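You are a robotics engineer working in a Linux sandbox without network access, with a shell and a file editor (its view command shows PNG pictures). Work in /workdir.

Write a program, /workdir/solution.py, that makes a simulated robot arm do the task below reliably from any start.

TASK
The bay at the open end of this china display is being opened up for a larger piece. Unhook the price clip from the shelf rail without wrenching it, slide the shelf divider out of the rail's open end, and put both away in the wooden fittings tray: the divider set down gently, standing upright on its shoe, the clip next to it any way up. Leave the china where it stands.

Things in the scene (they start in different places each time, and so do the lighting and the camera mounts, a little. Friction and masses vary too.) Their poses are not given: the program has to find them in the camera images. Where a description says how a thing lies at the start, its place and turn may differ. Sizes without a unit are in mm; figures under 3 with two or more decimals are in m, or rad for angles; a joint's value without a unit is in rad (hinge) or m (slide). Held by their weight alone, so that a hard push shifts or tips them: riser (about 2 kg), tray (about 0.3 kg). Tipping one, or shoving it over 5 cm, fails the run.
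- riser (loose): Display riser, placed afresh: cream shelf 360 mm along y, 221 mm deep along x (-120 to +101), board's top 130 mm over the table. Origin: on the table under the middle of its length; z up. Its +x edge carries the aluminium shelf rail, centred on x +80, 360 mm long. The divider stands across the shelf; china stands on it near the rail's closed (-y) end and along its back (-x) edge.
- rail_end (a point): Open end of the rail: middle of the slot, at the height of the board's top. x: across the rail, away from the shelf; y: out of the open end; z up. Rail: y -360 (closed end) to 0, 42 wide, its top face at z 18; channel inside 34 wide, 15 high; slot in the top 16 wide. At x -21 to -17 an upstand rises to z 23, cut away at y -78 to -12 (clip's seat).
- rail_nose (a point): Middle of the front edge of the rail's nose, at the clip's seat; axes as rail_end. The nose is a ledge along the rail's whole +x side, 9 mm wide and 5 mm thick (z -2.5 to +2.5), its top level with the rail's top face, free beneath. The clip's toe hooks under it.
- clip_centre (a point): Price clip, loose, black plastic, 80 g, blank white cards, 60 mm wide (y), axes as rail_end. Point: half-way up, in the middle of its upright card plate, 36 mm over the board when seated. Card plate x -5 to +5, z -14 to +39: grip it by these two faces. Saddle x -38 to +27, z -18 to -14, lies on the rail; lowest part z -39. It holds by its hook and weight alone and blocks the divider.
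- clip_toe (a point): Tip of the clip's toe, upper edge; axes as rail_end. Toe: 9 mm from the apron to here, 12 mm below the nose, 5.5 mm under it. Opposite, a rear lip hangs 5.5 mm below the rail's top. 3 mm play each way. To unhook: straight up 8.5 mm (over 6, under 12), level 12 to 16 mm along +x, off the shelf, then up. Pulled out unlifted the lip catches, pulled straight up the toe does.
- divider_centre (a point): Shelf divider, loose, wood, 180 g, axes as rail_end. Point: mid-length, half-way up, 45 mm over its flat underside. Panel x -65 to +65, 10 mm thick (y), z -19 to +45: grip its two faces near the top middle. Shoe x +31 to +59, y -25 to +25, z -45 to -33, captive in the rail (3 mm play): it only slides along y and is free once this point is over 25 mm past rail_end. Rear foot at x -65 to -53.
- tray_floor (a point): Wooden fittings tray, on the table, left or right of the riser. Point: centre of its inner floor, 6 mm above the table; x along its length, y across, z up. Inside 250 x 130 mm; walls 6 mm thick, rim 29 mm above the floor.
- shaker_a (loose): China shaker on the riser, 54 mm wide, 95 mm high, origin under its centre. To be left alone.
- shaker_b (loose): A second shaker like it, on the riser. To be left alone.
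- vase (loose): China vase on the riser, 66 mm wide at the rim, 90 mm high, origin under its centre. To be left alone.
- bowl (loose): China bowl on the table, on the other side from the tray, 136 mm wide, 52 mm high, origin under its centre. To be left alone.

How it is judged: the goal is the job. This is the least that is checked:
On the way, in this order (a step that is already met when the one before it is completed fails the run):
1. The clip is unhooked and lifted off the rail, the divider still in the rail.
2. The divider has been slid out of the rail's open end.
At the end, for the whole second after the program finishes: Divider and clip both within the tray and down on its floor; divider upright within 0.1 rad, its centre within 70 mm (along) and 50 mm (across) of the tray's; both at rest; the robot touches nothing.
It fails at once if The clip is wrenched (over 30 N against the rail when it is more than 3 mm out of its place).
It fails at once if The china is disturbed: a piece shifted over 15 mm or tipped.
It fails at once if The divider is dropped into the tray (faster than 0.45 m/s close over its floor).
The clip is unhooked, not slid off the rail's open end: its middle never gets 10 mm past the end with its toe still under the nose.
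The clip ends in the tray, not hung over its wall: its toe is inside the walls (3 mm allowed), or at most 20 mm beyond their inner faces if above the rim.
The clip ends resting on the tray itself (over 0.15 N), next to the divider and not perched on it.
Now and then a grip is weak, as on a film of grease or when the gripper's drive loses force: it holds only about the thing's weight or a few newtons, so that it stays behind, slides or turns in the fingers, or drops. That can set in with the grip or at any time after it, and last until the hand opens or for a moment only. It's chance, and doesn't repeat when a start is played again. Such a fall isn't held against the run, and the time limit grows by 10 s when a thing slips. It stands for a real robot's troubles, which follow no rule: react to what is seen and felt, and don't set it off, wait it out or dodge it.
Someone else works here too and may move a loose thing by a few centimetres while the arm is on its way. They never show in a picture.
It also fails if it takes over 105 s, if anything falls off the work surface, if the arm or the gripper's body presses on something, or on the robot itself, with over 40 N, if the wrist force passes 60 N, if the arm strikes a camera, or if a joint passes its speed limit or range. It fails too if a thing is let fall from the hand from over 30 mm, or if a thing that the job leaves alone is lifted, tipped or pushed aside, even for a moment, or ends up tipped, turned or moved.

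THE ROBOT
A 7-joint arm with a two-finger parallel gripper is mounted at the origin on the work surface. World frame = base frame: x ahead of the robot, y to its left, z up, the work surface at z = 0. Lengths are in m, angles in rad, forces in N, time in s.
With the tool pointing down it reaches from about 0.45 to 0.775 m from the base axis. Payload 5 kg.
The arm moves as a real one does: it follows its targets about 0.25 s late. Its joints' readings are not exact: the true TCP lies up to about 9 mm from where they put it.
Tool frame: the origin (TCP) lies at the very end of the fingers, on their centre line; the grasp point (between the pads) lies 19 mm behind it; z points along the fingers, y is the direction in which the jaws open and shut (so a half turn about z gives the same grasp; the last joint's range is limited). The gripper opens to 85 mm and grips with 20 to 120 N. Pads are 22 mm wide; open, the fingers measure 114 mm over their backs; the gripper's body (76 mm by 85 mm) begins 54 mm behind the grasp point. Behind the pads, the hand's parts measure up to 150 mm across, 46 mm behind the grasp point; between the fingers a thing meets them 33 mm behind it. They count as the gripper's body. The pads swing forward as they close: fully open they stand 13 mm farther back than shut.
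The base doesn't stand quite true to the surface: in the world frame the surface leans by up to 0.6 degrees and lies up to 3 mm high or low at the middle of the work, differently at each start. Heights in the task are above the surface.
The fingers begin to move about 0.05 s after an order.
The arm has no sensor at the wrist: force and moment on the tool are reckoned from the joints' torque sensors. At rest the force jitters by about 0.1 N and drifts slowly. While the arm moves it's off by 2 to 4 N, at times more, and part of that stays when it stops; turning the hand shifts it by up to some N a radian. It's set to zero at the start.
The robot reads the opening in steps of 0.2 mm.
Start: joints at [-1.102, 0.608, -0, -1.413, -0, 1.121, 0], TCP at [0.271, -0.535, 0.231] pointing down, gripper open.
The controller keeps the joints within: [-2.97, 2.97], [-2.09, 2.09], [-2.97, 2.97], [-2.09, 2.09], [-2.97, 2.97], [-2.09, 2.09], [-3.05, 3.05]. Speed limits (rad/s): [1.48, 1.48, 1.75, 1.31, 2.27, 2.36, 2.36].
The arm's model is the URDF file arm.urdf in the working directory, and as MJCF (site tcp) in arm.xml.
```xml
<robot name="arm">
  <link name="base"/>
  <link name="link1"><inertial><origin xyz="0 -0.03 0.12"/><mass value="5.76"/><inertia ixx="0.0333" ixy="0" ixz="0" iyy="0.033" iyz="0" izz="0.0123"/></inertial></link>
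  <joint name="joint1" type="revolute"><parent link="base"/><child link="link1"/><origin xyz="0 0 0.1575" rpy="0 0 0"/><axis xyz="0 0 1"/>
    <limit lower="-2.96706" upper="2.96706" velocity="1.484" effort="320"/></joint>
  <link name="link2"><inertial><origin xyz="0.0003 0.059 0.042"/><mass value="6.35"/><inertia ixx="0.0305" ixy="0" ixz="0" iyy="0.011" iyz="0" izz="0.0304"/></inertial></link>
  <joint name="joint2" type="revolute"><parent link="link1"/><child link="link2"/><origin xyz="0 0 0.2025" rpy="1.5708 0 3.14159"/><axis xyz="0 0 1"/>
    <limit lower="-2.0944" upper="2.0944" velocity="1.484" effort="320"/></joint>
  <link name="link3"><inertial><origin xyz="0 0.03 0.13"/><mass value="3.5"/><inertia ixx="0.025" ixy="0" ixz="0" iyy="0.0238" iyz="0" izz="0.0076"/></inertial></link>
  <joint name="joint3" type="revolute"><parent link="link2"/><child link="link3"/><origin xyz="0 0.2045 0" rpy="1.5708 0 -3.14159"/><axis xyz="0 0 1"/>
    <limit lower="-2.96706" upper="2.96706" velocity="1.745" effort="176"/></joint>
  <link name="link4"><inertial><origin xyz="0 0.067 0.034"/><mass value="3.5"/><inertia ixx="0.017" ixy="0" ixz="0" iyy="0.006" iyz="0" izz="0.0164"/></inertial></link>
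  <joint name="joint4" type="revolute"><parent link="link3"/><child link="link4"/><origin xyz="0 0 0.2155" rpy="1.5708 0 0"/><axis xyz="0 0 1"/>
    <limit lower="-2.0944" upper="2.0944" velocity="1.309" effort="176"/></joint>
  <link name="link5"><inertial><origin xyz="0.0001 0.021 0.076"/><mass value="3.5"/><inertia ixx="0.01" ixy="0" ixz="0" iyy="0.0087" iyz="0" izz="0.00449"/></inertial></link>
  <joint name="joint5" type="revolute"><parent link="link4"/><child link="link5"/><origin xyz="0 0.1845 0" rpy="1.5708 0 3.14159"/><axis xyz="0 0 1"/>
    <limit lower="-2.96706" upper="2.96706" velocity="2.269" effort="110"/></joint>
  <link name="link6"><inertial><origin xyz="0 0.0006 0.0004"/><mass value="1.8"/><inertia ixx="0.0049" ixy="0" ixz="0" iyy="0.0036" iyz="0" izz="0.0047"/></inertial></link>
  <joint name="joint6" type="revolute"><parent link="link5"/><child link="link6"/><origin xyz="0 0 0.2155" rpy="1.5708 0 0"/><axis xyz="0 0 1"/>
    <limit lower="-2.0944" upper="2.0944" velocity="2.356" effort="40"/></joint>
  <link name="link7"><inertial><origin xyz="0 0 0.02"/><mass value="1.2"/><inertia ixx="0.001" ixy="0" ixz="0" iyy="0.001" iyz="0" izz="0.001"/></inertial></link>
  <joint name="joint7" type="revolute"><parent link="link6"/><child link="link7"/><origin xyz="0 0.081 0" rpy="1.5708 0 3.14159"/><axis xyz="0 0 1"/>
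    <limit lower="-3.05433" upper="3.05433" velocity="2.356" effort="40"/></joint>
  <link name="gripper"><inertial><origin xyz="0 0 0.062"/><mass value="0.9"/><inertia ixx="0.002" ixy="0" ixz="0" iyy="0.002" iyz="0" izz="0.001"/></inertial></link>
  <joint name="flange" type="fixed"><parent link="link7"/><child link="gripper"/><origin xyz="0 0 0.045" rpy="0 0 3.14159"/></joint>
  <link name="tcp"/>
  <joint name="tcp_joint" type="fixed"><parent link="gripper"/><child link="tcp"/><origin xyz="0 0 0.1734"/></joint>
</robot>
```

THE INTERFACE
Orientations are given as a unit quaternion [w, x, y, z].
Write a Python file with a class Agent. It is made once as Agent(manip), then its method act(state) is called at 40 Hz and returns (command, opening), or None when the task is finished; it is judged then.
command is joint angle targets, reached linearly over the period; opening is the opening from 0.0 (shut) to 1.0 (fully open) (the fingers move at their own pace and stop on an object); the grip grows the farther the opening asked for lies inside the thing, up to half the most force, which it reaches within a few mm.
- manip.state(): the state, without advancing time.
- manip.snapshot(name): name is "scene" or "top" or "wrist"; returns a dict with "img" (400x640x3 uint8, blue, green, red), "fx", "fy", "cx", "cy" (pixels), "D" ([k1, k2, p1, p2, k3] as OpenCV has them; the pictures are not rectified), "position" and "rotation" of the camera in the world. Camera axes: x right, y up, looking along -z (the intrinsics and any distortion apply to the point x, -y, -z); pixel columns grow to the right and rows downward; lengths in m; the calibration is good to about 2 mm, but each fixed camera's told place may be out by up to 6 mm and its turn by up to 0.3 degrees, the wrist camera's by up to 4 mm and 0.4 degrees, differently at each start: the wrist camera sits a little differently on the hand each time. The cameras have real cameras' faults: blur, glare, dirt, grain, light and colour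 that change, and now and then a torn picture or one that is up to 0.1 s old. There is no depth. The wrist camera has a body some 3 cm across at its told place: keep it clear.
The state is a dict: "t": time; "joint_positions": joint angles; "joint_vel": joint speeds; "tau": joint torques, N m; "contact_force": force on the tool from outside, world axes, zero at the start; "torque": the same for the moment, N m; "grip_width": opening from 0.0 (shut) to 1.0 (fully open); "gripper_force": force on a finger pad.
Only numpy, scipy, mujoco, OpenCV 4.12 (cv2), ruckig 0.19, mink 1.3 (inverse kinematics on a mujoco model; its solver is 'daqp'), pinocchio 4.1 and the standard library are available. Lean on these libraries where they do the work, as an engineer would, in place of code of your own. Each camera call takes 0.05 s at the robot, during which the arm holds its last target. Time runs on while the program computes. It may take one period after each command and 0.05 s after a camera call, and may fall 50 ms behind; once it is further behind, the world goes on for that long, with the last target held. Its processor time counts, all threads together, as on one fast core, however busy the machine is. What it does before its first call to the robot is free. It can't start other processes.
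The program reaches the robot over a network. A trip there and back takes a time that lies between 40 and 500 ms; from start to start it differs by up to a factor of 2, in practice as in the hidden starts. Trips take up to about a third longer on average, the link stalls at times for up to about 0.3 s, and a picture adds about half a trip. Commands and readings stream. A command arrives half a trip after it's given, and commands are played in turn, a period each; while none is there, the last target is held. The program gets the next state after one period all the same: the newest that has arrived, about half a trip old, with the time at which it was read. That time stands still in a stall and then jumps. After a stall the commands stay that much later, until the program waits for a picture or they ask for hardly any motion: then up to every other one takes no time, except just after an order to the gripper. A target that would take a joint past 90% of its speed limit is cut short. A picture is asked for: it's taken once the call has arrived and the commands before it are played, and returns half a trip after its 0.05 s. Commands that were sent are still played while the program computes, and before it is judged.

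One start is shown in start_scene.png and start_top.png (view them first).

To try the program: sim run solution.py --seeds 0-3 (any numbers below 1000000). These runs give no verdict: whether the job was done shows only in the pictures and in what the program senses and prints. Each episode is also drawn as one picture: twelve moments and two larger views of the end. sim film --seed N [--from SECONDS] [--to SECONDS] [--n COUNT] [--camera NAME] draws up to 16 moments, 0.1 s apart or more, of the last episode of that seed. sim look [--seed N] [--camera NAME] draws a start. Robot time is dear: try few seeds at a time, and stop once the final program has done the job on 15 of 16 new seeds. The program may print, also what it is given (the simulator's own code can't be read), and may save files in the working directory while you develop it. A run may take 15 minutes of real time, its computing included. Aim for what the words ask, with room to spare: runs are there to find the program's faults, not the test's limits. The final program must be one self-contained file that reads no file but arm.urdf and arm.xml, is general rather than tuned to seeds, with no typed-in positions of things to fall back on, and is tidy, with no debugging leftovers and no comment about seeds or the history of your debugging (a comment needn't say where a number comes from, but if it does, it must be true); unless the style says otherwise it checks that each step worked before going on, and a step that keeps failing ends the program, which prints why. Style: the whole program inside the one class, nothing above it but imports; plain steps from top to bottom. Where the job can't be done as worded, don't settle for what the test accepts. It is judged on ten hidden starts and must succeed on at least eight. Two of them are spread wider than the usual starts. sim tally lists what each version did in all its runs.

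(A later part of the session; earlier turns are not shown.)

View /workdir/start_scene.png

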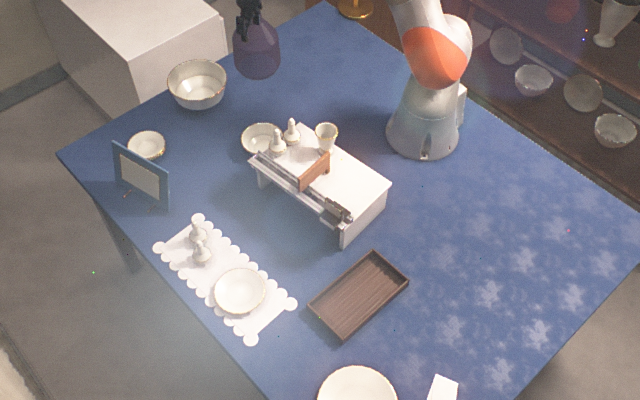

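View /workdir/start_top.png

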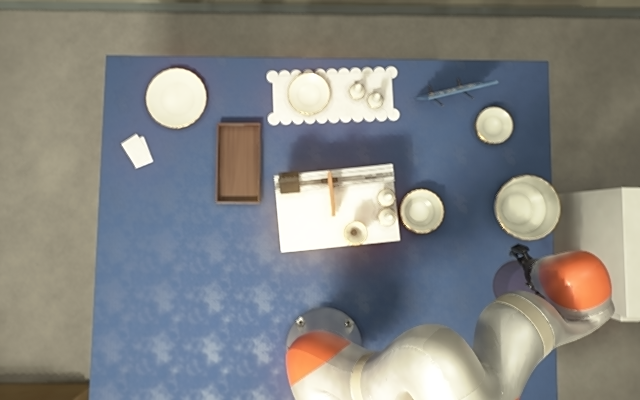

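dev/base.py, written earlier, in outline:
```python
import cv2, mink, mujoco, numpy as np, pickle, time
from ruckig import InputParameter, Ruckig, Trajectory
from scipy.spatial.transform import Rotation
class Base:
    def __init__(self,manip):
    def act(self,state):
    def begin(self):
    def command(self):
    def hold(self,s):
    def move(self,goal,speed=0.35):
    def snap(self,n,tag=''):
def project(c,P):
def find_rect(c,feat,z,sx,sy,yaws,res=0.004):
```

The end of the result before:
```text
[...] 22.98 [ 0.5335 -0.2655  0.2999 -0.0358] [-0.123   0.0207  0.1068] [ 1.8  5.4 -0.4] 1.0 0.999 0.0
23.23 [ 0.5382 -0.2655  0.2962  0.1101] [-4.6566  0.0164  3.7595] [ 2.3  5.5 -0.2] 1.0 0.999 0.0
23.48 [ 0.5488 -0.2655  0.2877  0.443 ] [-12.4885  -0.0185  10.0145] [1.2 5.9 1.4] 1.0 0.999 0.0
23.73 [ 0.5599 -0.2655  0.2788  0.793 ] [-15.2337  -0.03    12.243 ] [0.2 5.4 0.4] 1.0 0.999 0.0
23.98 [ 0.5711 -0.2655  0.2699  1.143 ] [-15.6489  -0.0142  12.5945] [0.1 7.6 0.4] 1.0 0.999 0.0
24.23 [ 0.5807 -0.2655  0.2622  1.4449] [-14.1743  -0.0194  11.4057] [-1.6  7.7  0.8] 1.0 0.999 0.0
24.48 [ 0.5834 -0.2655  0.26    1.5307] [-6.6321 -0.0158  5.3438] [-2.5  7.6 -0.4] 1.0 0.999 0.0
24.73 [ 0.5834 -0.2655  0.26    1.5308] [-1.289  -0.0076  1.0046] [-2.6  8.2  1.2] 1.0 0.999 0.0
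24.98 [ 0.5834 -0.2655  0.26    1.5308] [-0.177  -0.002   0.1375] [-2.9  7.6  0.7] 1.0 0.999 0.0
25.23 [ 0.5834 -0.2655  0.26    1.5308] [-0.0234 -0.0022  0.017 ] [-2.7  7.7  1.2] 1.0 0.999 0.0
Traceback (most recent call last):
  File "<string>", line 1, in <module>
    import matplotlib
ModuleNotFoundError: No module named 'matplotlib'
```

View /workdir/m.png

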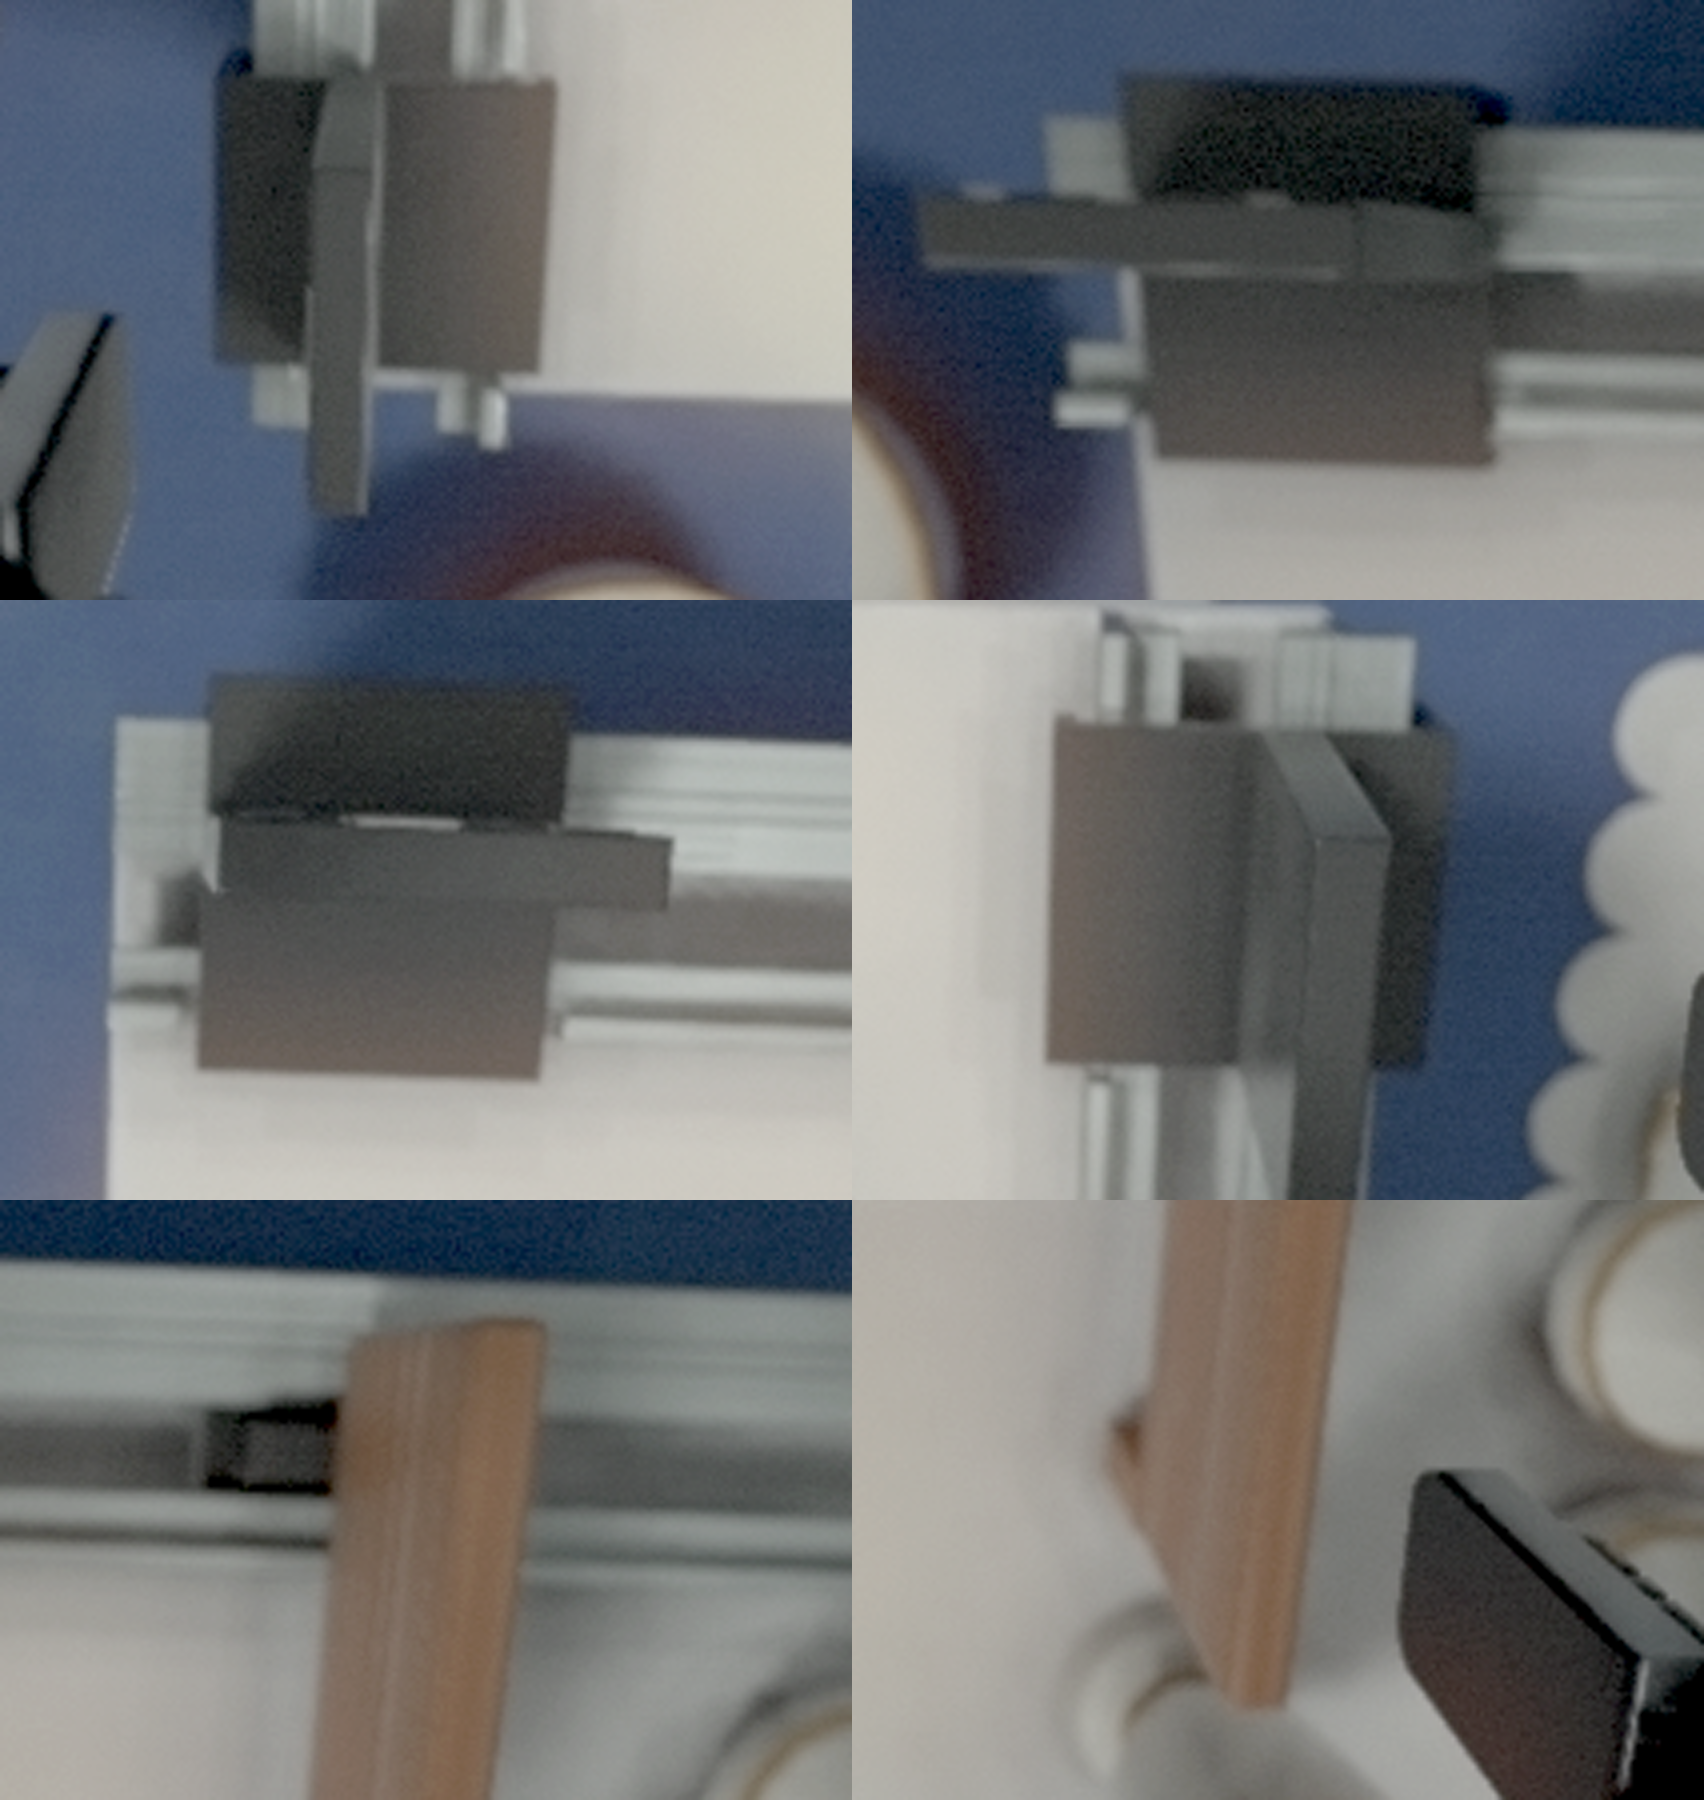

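```bash
cd /workdir; cat > dev/vis.py <<'E'
import cv2, numpy as np, itertools
from scipy.optimize import least_squares
from scipy.spatial.transform import Rotation
class V:
    RISER=np.array([[-200,21,-360,0,-12,0],[-21,21,-360,0,0,18],[21,30,-360,0,13,18]])/1e3
    CLIP=np.array([[-5,5,-30,30,-14,39],[-38,27,-30,30,-18,-14],[23,27,-30,30,-39,-18],[14,23,-30,30,-39,-35],[-38,-34.5,-30,30,-23.5,-18]])/1e3
    DIVIDER=np.array([[-65,65,-5,5,-19,45]])/1e3
    TRAY=np.array([[-131,131,-71,71,-6,29]])/1e3
    PADS=np.array([[-11,11,42.5,50,-50,-13],[-11,11,-50,-42.5,-50,-13]])/1e3
    @staticmethod
    def frame(x=0,y=0,z=0,rx=0,ry=0,rz=0):
        T=np.eye(4); T[:3,:3]=Rotation.from_rotvec([rx,ry,rz]).as_matrix(); T[:3,3]=x,y,z; return T
    @staticmethod
    def apply(T,P): return P@np.swapaxes(T[...,:3,:3],-1,-2)+T[...,None,:3,3]
    def pixels(self,v,P):
        x=P[...,:2]/np.maximum(P[...,2:],0.01); r2=np.minimum((x*x).sum(-1,keepdims=True),2); D=v['D']
        return x*(1+r2*(D[0]+r2*D[1]))*[v['fx'],v['fy']]+[v['cx'],v['cy']]
    def hit(self,boxes,T,P):
        """distance (as share of the way to P) at which rays from the camera meet boxes"""
        Ti=np.linalg.inv(T); o=Ti[:3,3]; d=P@Ti[:3,:3].T+1e-12
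        a=(boxes[:,None,0::2]-o)/d; b=(boxes[:,None,1::2]-o)/d
        near=np.minimum(a,b).max(2); far=np.maximum(a,b).min(2)
        return np.where((near<far)&(far>0),near,np.inf).min(0)
    def outline(self,v,boxes,T,hiders=(),n=160):
        C=v['inv']@T; eye=np.linalg.inv(C)[:3,3]
        step=np.ptp(boxes.reshape(-1,3,2).transpose(0,2,1).reshape(-1,3),axis=0).sum()*2/n
        P=[];N=[]
        for box in boxes.reshape(-1,3,2):
            seen=np.c_[eye<box[:,0],eye>box[:,1]]
            for k,i,j in itertools.product(range(3),(0,1),(0,1)):
                a,b=(k+1)%3,(k+2)%3
                if seen[a,i]==seen[b,j]: continue
                m=max(1,round((box[k,1]-box[k,0])/step))
                p=np.empty((m,3)); p[:,k]=box[k,0]+(np.arange(m)+.5)/m*(box[k,1]-box[k,0]); p[:,a]=box[a,i]; p[:,b]=box[b,j]
                nn=np.cross(p[0]-eye,np.eye(3)[k]); nn*=np.sign(nn@(p[0]-box.mean(1)))/np.linalg.norm(nn)
                P.append(p); N.append(np.tile(nn,(m,1)))
        P=np.vstack(P); N=np.vstack(N)
        out=self.apply(C,P+0.0015*N); uv=self.pixels(v,out)
        ok=np.isinf(self.hit(boxes,C,out))&(uv>4).all(1)&(uv<[636,396]).all(1)
        for b,H in hiders: ok&=self.hit(b,v['inv']@H,out)>1
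        return P[ok],N[ok]
    def feature(self,v,kind):
        if kind not in v:
            b,g,r=cv2.split(cv2.GaussianBlur(v['img'].astype(np.float32),(0,0),1.0)+15)
            v[kind]={'light':lambda:np.log(r),'dark':lambda:-np.log(np.maximum(r,b)),'wood':lambda:np.log(r/b)}[kind]()
        return v[kind]
    def sample(self,img,uv):
        return cv2.remap(img,uv.astype(np.float32),None,cv2.INTER_LINEAR,borderMode=cv2.BORDER_REPLICATE)
    def search(self,v,boxes,kind,T,grid,gap,hiders=()):
        P,N=self.outline(v,boxes,T,hiders,60)
        X=np.array(list(itertools.product(*grid)),float)
        M=np.tile(np.eye(4),(len(X),1,1)); M[:,:3,3]=X[:,:3]; M[:,:3,:3]=Rotation.from_rotvec(X[:,3:]).as_matrix()
        C=v['inv']@T@M; f=self.feature(v,kind)
        s=self.sample(f,self.pixels(v,self.apply(C,P-gap*N)))-self.sample(f,self.pixels(v,self.apply(C,P+gap*N)))
        s=np.tanh(s/0.3).mean(1); k=s.argmax()
        return T@M[k],s[k]
    def fit(self,v,boxes,kind,T,sigma,hiders=(),reaches=(10,6,3,3)):
        sigma=np.array(sigma,float); free=sigma>0; x=np.zeros(free.sum()); f=self.feature(v,kind)
        def pose(x):
            d=np.zeros(6); d[free]=x*sigma[free]; return T@self.frame(*d)
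        for reach in reaches:
            P,N=self.outline(v,boxes,pose(x),hiders)
            if len(P)<12: return T,0.0
            C=v['inv']@pose(x); uv=self.pixels(v,self.apply(C,P))
            n=self.pixels(v,self.apply(C,P+1e-4*N))-uv
            t=self.pixels(v,self.apply(C,P+1e-4*np.cross(N,P-np.linalg.inv(C)[:3,3])))-uv
            t/=np.linalg.norm(t,axis=1,keepdims=True); n-=t*(n*t).sum(1,keepdims=True); n/=np.linalg.norm(n,axis=1,keepdims=True)
            s=np.arange(-reach-1,reach+1.1,0.25)
            prof=sum(self.sample(f,(uv+k*t)[:,None]+s[:,None]*n[:,None]) for k in (-2,0,2))/3
            drop=prof[:,:-8]-prof[:,8:]; s=s[4:-4]
            k=(drop*np.exp(-0.5*(s/reach)**2/2)).argmax(1); strength=drop[np.arange(len(k)),k]
            edge=uv+s[k,None]*n; w=np.clip(strength/0.08,0,1)*(abs(s[k])<reach)
            def miss(x): return ((self.pixels(v,self.apply(v['inv']@pose(x),P))-edge)*n).sum(1)
            c=max(reach/4,0.7)
            def res(x):
                e=miss(x); return np.r_[w*np.sign(e)*c*np.sqrt(np.log1p((e/c)**2)),x]
            x=least_squares(res,x,method='lm',max_nfev=40,xtol=1e-3).x
        good=(abs(miss(x))<1.5)&(w>0.4)
        v.setdefault('dbg',[]).append((self.pixels(v,self.apply(v['inv']@pose(x),P)),good))
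        return pose(x),good.mean()
    def hand_boxes(self,w):
        h=w*42.5; back=-13*w**2
        return np.array([[-13,13,h-1,h+13,-60,back+1],[-13,13,-h-13,-h+1,-60,back+1],[-22,22,h-8,80,-120,back-36],[-22,22,-80,-h+8,-120,back-36],[-38,38,-45,45,-170,-73]])/1e3
def draw(v,gamma=0.7):
    I=cv2.resize((255*(v['img']/255.)**gamma).astype(np.uint8),None,fx=1.5,fy=1.5)
    for uv,g in v.get('dbg',[]):
        for p,k in zip(uv,g): cv2.circle(I,tuple(int(a) for a in (p+.5)*1.5*8-4),9,(0,255,0) if k else (0,0,255),-1,cv2.LINE_AA,3)
    return I
E
cat > dev/t1.py <<'E'
import sys,glob,pickle,time; sys.path.insert(0,'dev')
from vis import *; from base import coarse
np.set_printoptions(precision=1,suppress=True,linewidth=200)
s=V(); F=s.frame; inv=np.linalg.inv
def six(T): return np.r_[T[:3,3]*1e3,Rotation.from_matrix(T[:3,:3]).as_rotvec()*1e3]
for fn in sorted(glob.glob('data/p1*')):
  log,sh=pickle.load(open(fn,'rb'))
  r,t=coarse(sh[0]); R0=F(r[1],r[2],0,rz=r[3])@F(.075,.18,.13); T0=F(t[1],t[2],.006,rz=t[3])
  I=[]; corr=None
  for v in sh[3:9]+[sh[11],sh[14]]:
    C=np.eye(4); C[:3,:3]=Rotation.from_quat(v['rotation'],scalar_first=True).as_matrix()@np.diag([1,-1,-1]); C[:3,3]=v['position']
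    H=F(*v['cmd'][:3],rz=v['cmd'][3])@F(rx=np.pi); v['inv']=inv(C)
    Hf,q=s.fit(v,s.PADS,'dark',H,[.003,.003,.003,0,0,.005],reaches=(14,8,4,3)); print('pads',six(inv(H)@Hf),round(q,2))
    if corr is None: corr=inv(H)@Hf
    v['inv']=inv(C)@H@corr@inv(H)
    hand=(s.hand_boxes(1),H); t0=time.time()
    if len(I)<6:
        g=np.arange(-.04,.041,.005)
        R,sc=s.search(v,s.RISER,'light',R0,[g,g,[0],[0],[0],np.arange(-.09,.1,.03)],.004,[hand])
        cl=lambda R:R@F(.0105,-.045,.036)
        R,q=s.fit(v,s.RISER,'light',R,[.01,.01,.003,.003,.003,.05],[hand,(s.CLIP,cl(R))])
        print('  riser',six(R),round(sc,2),round(q,2),time.time()-t0)
        c,q=s.fit(v,s.CLIP,'dark',cl(R),[.002,.002,.002,0,0,.02],[hand]); print('  clip',six(inv(R)@c),round(q,2),six(c)[:3])
        d,sc=s.search(v,s.DIVIDER,'wood',R@F(-.045,-.19,.045),[[0],np.arange(-.12,.12,.003),[0],[0],[0],[0]],.003,[hand])
        d,q=s.fit(v,s.DIVIDER,'wood',d,[.002,.005,.001,0,0,.03],[hand]); print('  div',six(inv(R)@d),round(sc,2),round(q,2))
    else:
        R,sc=s.search(v,s.TRAY,'wood',T0,[g,g,[0],[0],[0],np.arange(-.09,.1,.03)],.004,[hand])
        R,q=s.fit(v,s.TRAY,'wood',R,[.01,.01,.005,.003,.003,.05],[hand]); print('  tray',six(R),sc,q)
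    I.append(draw(v))
  cv2.imwrite('m.png',np.vstack([np.hstack(I[i:i+2]) for i in range(0,8,2)]))
E
python dev/t1.py
```

View /workdir/m.png

```text
pads [-2.  -2.8 -1.6  0.   0.  -4.5] 0.5
  riser [588.2 200.3 124.9   1.2   0.4 123.2] 0.78 0.88 0.06289434432983398
  clip [  9.3 -44.8  34.7   0.    0.    7.8] 0.86 [603.  157.  159.5]
  div [ -45.3 -222.3   44.2    0.    -0.     0.8] 0.83 0.66
pads [-1.5 -3.1 -2.   0.   0.  -1.4] 0.45
  riser [589.6 195.7 126.9   0.2  -0.6 124.2] 0.99 1.0 0.048690080642700195
  clip [  9.6 -39.3  34.    0.   -0.    7.4] 0.92 [604.  157.9 160.9]
  div [ -45.  -211.1   45.     0.    -0.     8.9] 0.08 0.11
pads [-1.8 -2.8 -1.7 -0.  -0.  -0.8] 0.56
  riser [588.7 200.2 124.7   0.8   0.2 121.9] 0.77 0.88 0.0657968521118164
  clip [  9.2 -45.1  33.8   0.   -0.   -3.9] 0.8 [603.3 156.5 158.5]
  div [ -46.1 -224.3   44.1    0.    -0.    34.9] 0.86 0.75
pads [-1.8 -2.9 -1.8  0.  -0.  -2.1] 0.52
  riser [540.6 193.5 129.9   0.4   0.  124.2] 0.9 1.0 0.0509943962097168
  clip [  9.1 -45.5  32.9  -0.   -0.  -25.2] 0.16 [555.3 149.5 162.8]
  div [ -44.4 -221.1   45.    -0.     0.    10.3] 0.52 0.9
pads [-1.6 -2.9 -1.8  0.   0.   0.4] 0.51
  riser [589.1 199.  127.1  -0.1  -0.5 123.3] 0.92 1.0 0.055881500244140625
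  clip [ 10.2 -46.2  33.5   0.    0.    2.9] 0.78 [604.9 154.4 160.6]
Traceback (most recent call last):
  File "/workdir/dev/t1.py", line 24, in <module>
    d,sc=s.search(v,s.DIVIDER,'wood',R@F(-.045,-.19,.045),[[0],np.arange(-.12,.12,.003),[0],[0],[0],[0]],.003,[hand])
         ~~~~~~~~^^^^^^^^^^^^^^^^^^^^^^^^^^^^^^^^^^^^^^^^^^^^^^^^^^^^^^^^^^^^^^^^^^^^^^^^^^^^^^^^^^^^^^^^^^^^^^^^^^^^
  File "/workdir/dev/vis.py", line 54, in search
    s=self.sample(f,self.pixels(v,self.apply(C,P-gap*N)))-self.sample(f,self.pixels(v,self.apply(C,P+gap*N)))
      ~~~~~~~~~~~^^^^^^^^^^^^^^^^^^^^^^^^^^^^^^^^^^^^^^^^
  File "/workdir/dev/vis.py", line 48, in sample
    return cv2.remap(img,uv.astype(np.float32),None,cv2.INTER_LINEAR,borderMode=cv2.BORDER_REPLICATE)
           ~~~~~~~~~^^^^^^^^^^^^^^^^^^^^^^^^^^^^^^^^^^^^^^^^^^^^^^^^^^^^^^^^^^^^^^^^^^^^^^^^^^^^^^^^^
cv2.error: OpenCV(4.12.0) /io/opencv/modules/imgproc/src/imgwarp.cpp:1703: error: (-215:Assertion failed) !_map1.empty() in function 'remap'
```

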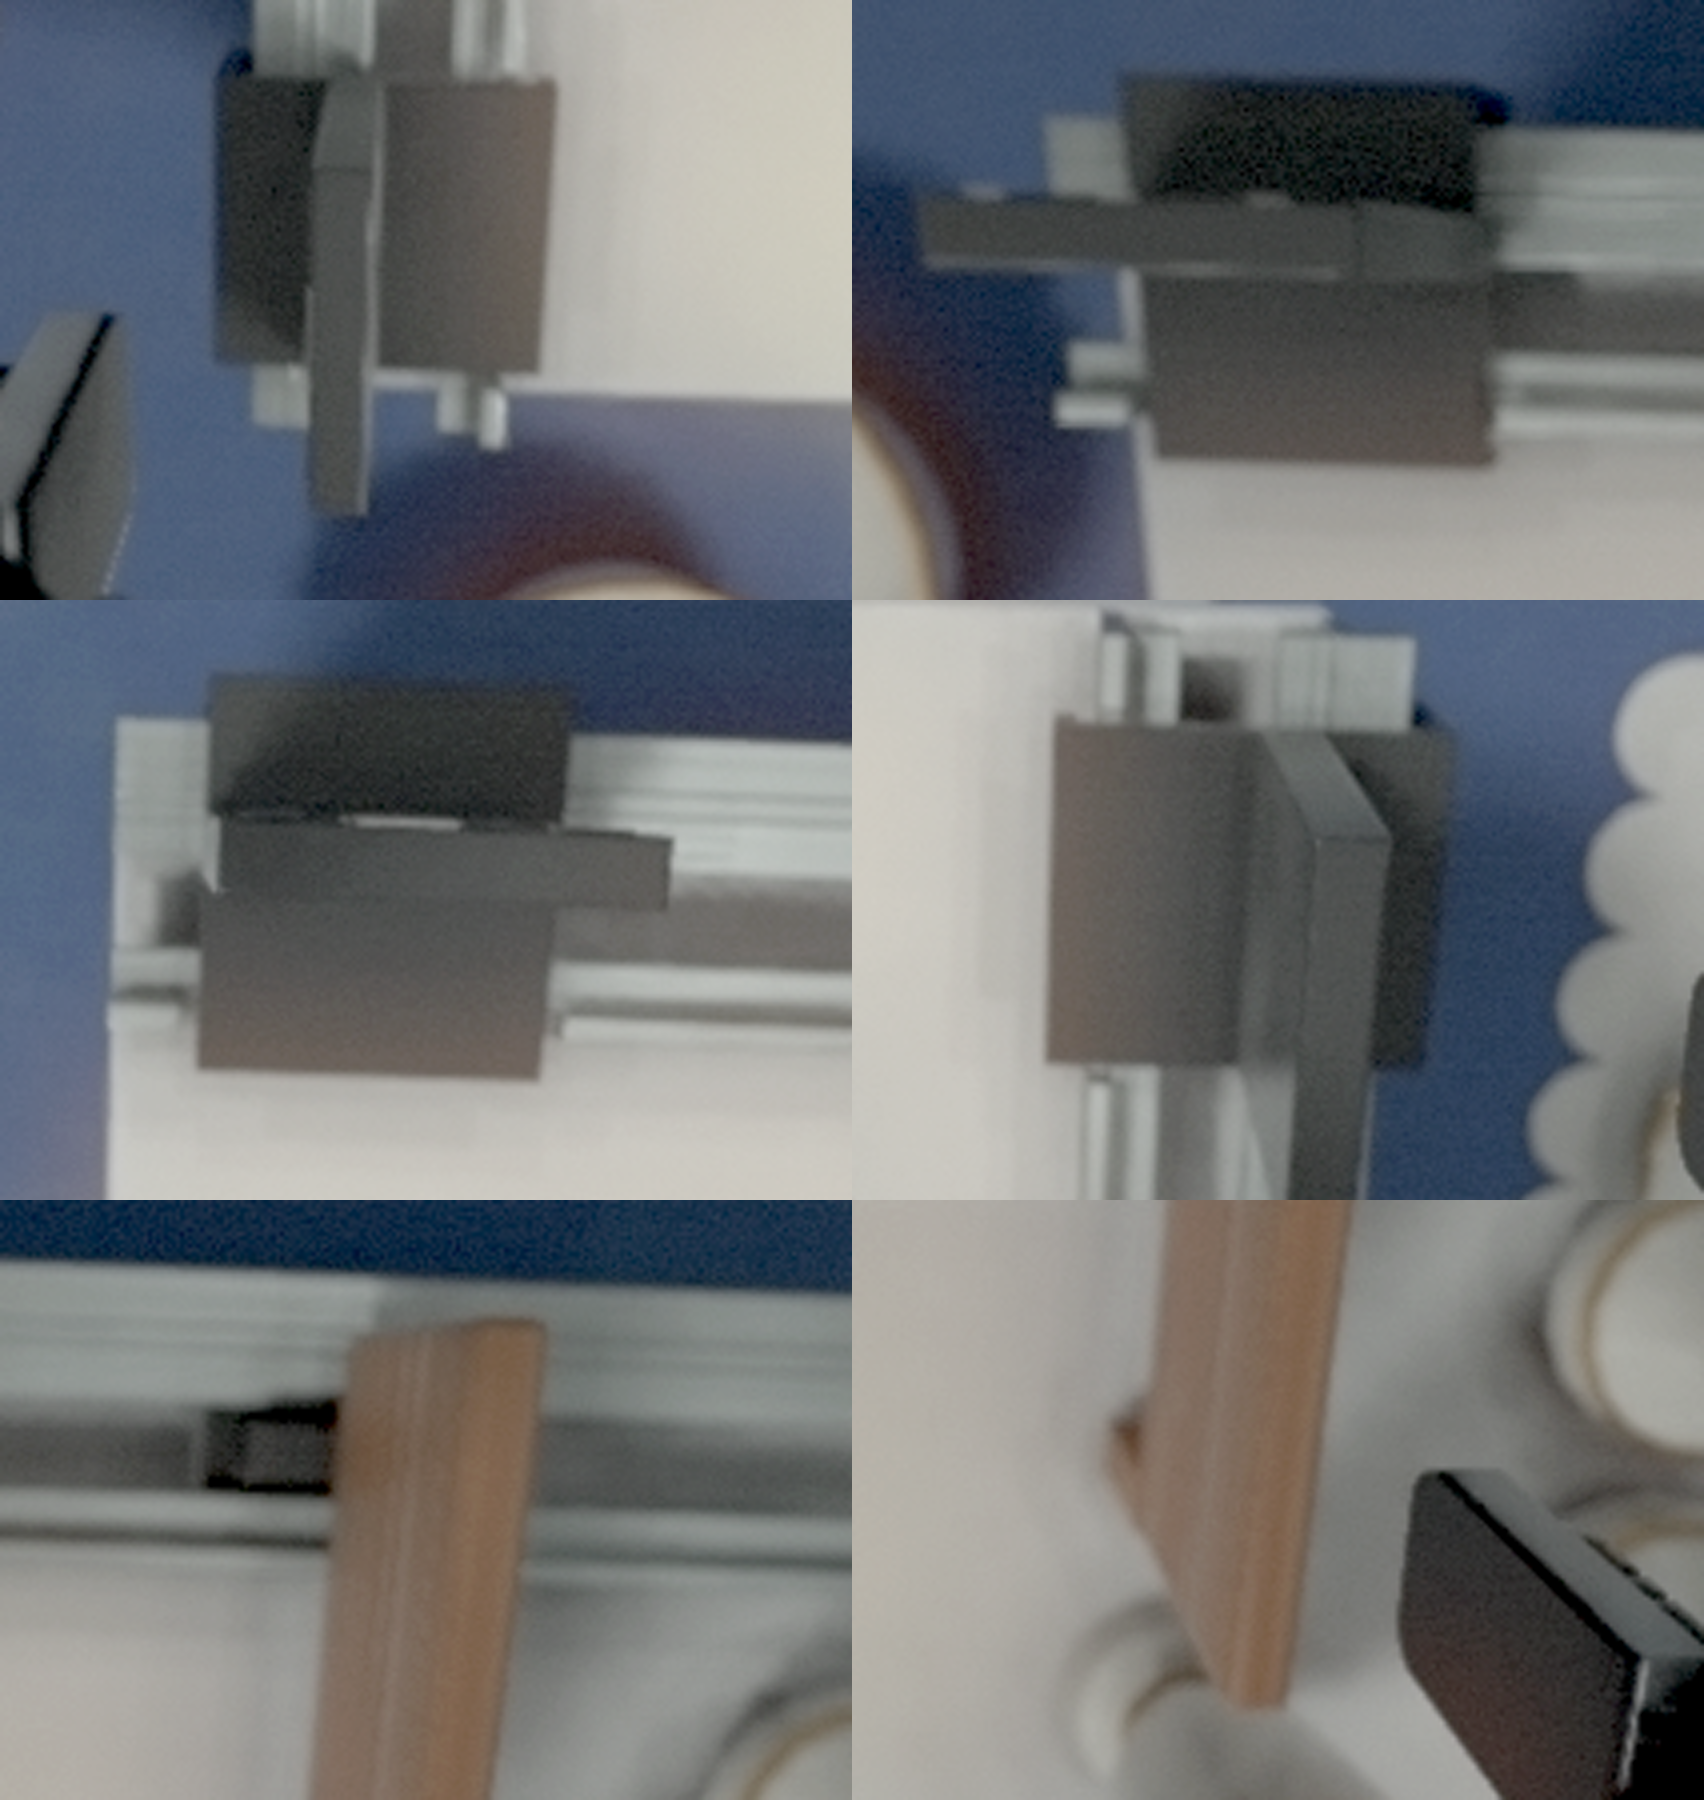

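```bash
cd /workdir; sed -i 's/^        X=np.array(list(itertools.product/        if len(P)<8: return T,0.0\n&/' dev/vis.py; sed -i "s/s.search(v,s.RISER,'light'/s.search(v,s.RISER,'wood'/" dev/t1.py; python dev/t1.py
```

View /workdir/m.png

```text
pads [-2.  -2.8 -1.6  0.   0.  -4.5] 0.5
  riser [588.2 200.3 124.9   1.3   0.4 123.1] 0.57 0.88 0.08120322227478027
  clip [  9.3 -44.7  34.8  -0.    0.    8.2] 0.85 [603.  157.  159.6]
  div [ -45.3 -222.3   44.2   -0.    -0.     0.9] 0.83 0.66
pads [-1.5 -3.1 -2.   0.   0.  -1.4] 0.45
  riser [589.6 195.7 126.9   0.2  -0.6 124.2] 0.85 1.0 0.05696988105773926
  clip [  9.6 -39.3  34.    0.   -0.    7.4] 0.92 [604.  157.9 160.9]
  div [ -45.  -211.1   45.     0.    -0.     8.9] 0.08 0.11
pads [-1.8 -2.8 -1.7 -0.  -0.  -0.8] 0.56
  riser [588.7 200.2 124.8   0.9  -0.  122. ] 0.6 0.88 0.06978702545166016
  clip [  9.2 -45.1  33.7  -0.    0.   -4.1] 0.8 [603.3 156.5 158.4]
  div [ -46.1 -224.3   44.    -0.     0.    34.7] 0.86 0.77
pads [-1.8 -2.9 -1.8  0.  -0.  -2.1] 0.52
  riser [587.9 199.5 129.9   0.3   0.  123.9] 0.86 1.0 0.053908348083496094
  clip [ 10.  -45.9  31.8   0.   -0.   -1. ] 0.81 [603.5 155.3 161.7]
  div [ -45.  -220.4   45.     0.    -0.    43.3] 0.73 0.97
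pads [-1.6 -2.9 -1.8  0.   0.   0.4] 0.51
  riser [589.1 199.  127.1  -0.1  -0.6 123.5] 0.76 1.0 0.06673264503479004
  clip [ 10.3 -46.2  33.6  -0.   -0.    3. ] 0.79 [605.  154.4 160.7]
  div [ -45. -190.   45.   -0.   -0.    0.] 0.0 0.0
pads [-1.8 -2.9 -1.8  0.   0.  -1. ] 0.49
  riser [588.  206.6 126.7  -0.1  -0.5 125.6] 0.65 0.63 0.09250950813293457
  clip [ 10.1 -42.   35.9   0.    0.    1. ] 0.63 [603.3 166.2 162.6]
  div [ -45. -190.   45.   -0.   -0.    0.] 0.0 0.0
pads [-1.7 -3.  -1.8  0.  -0.  -1.6] 0.6
  tray [ 531.  -285.2    5.     0.     0.4  -61.5] 0.96920186 1.0
pads [-1.5 -2.9 -1.7  0.  -0.   1.7] 0.47
  tray [ 532.7 -287.4    2.     0.2   -0.1  -63.8] 0.95868653 1.0
```

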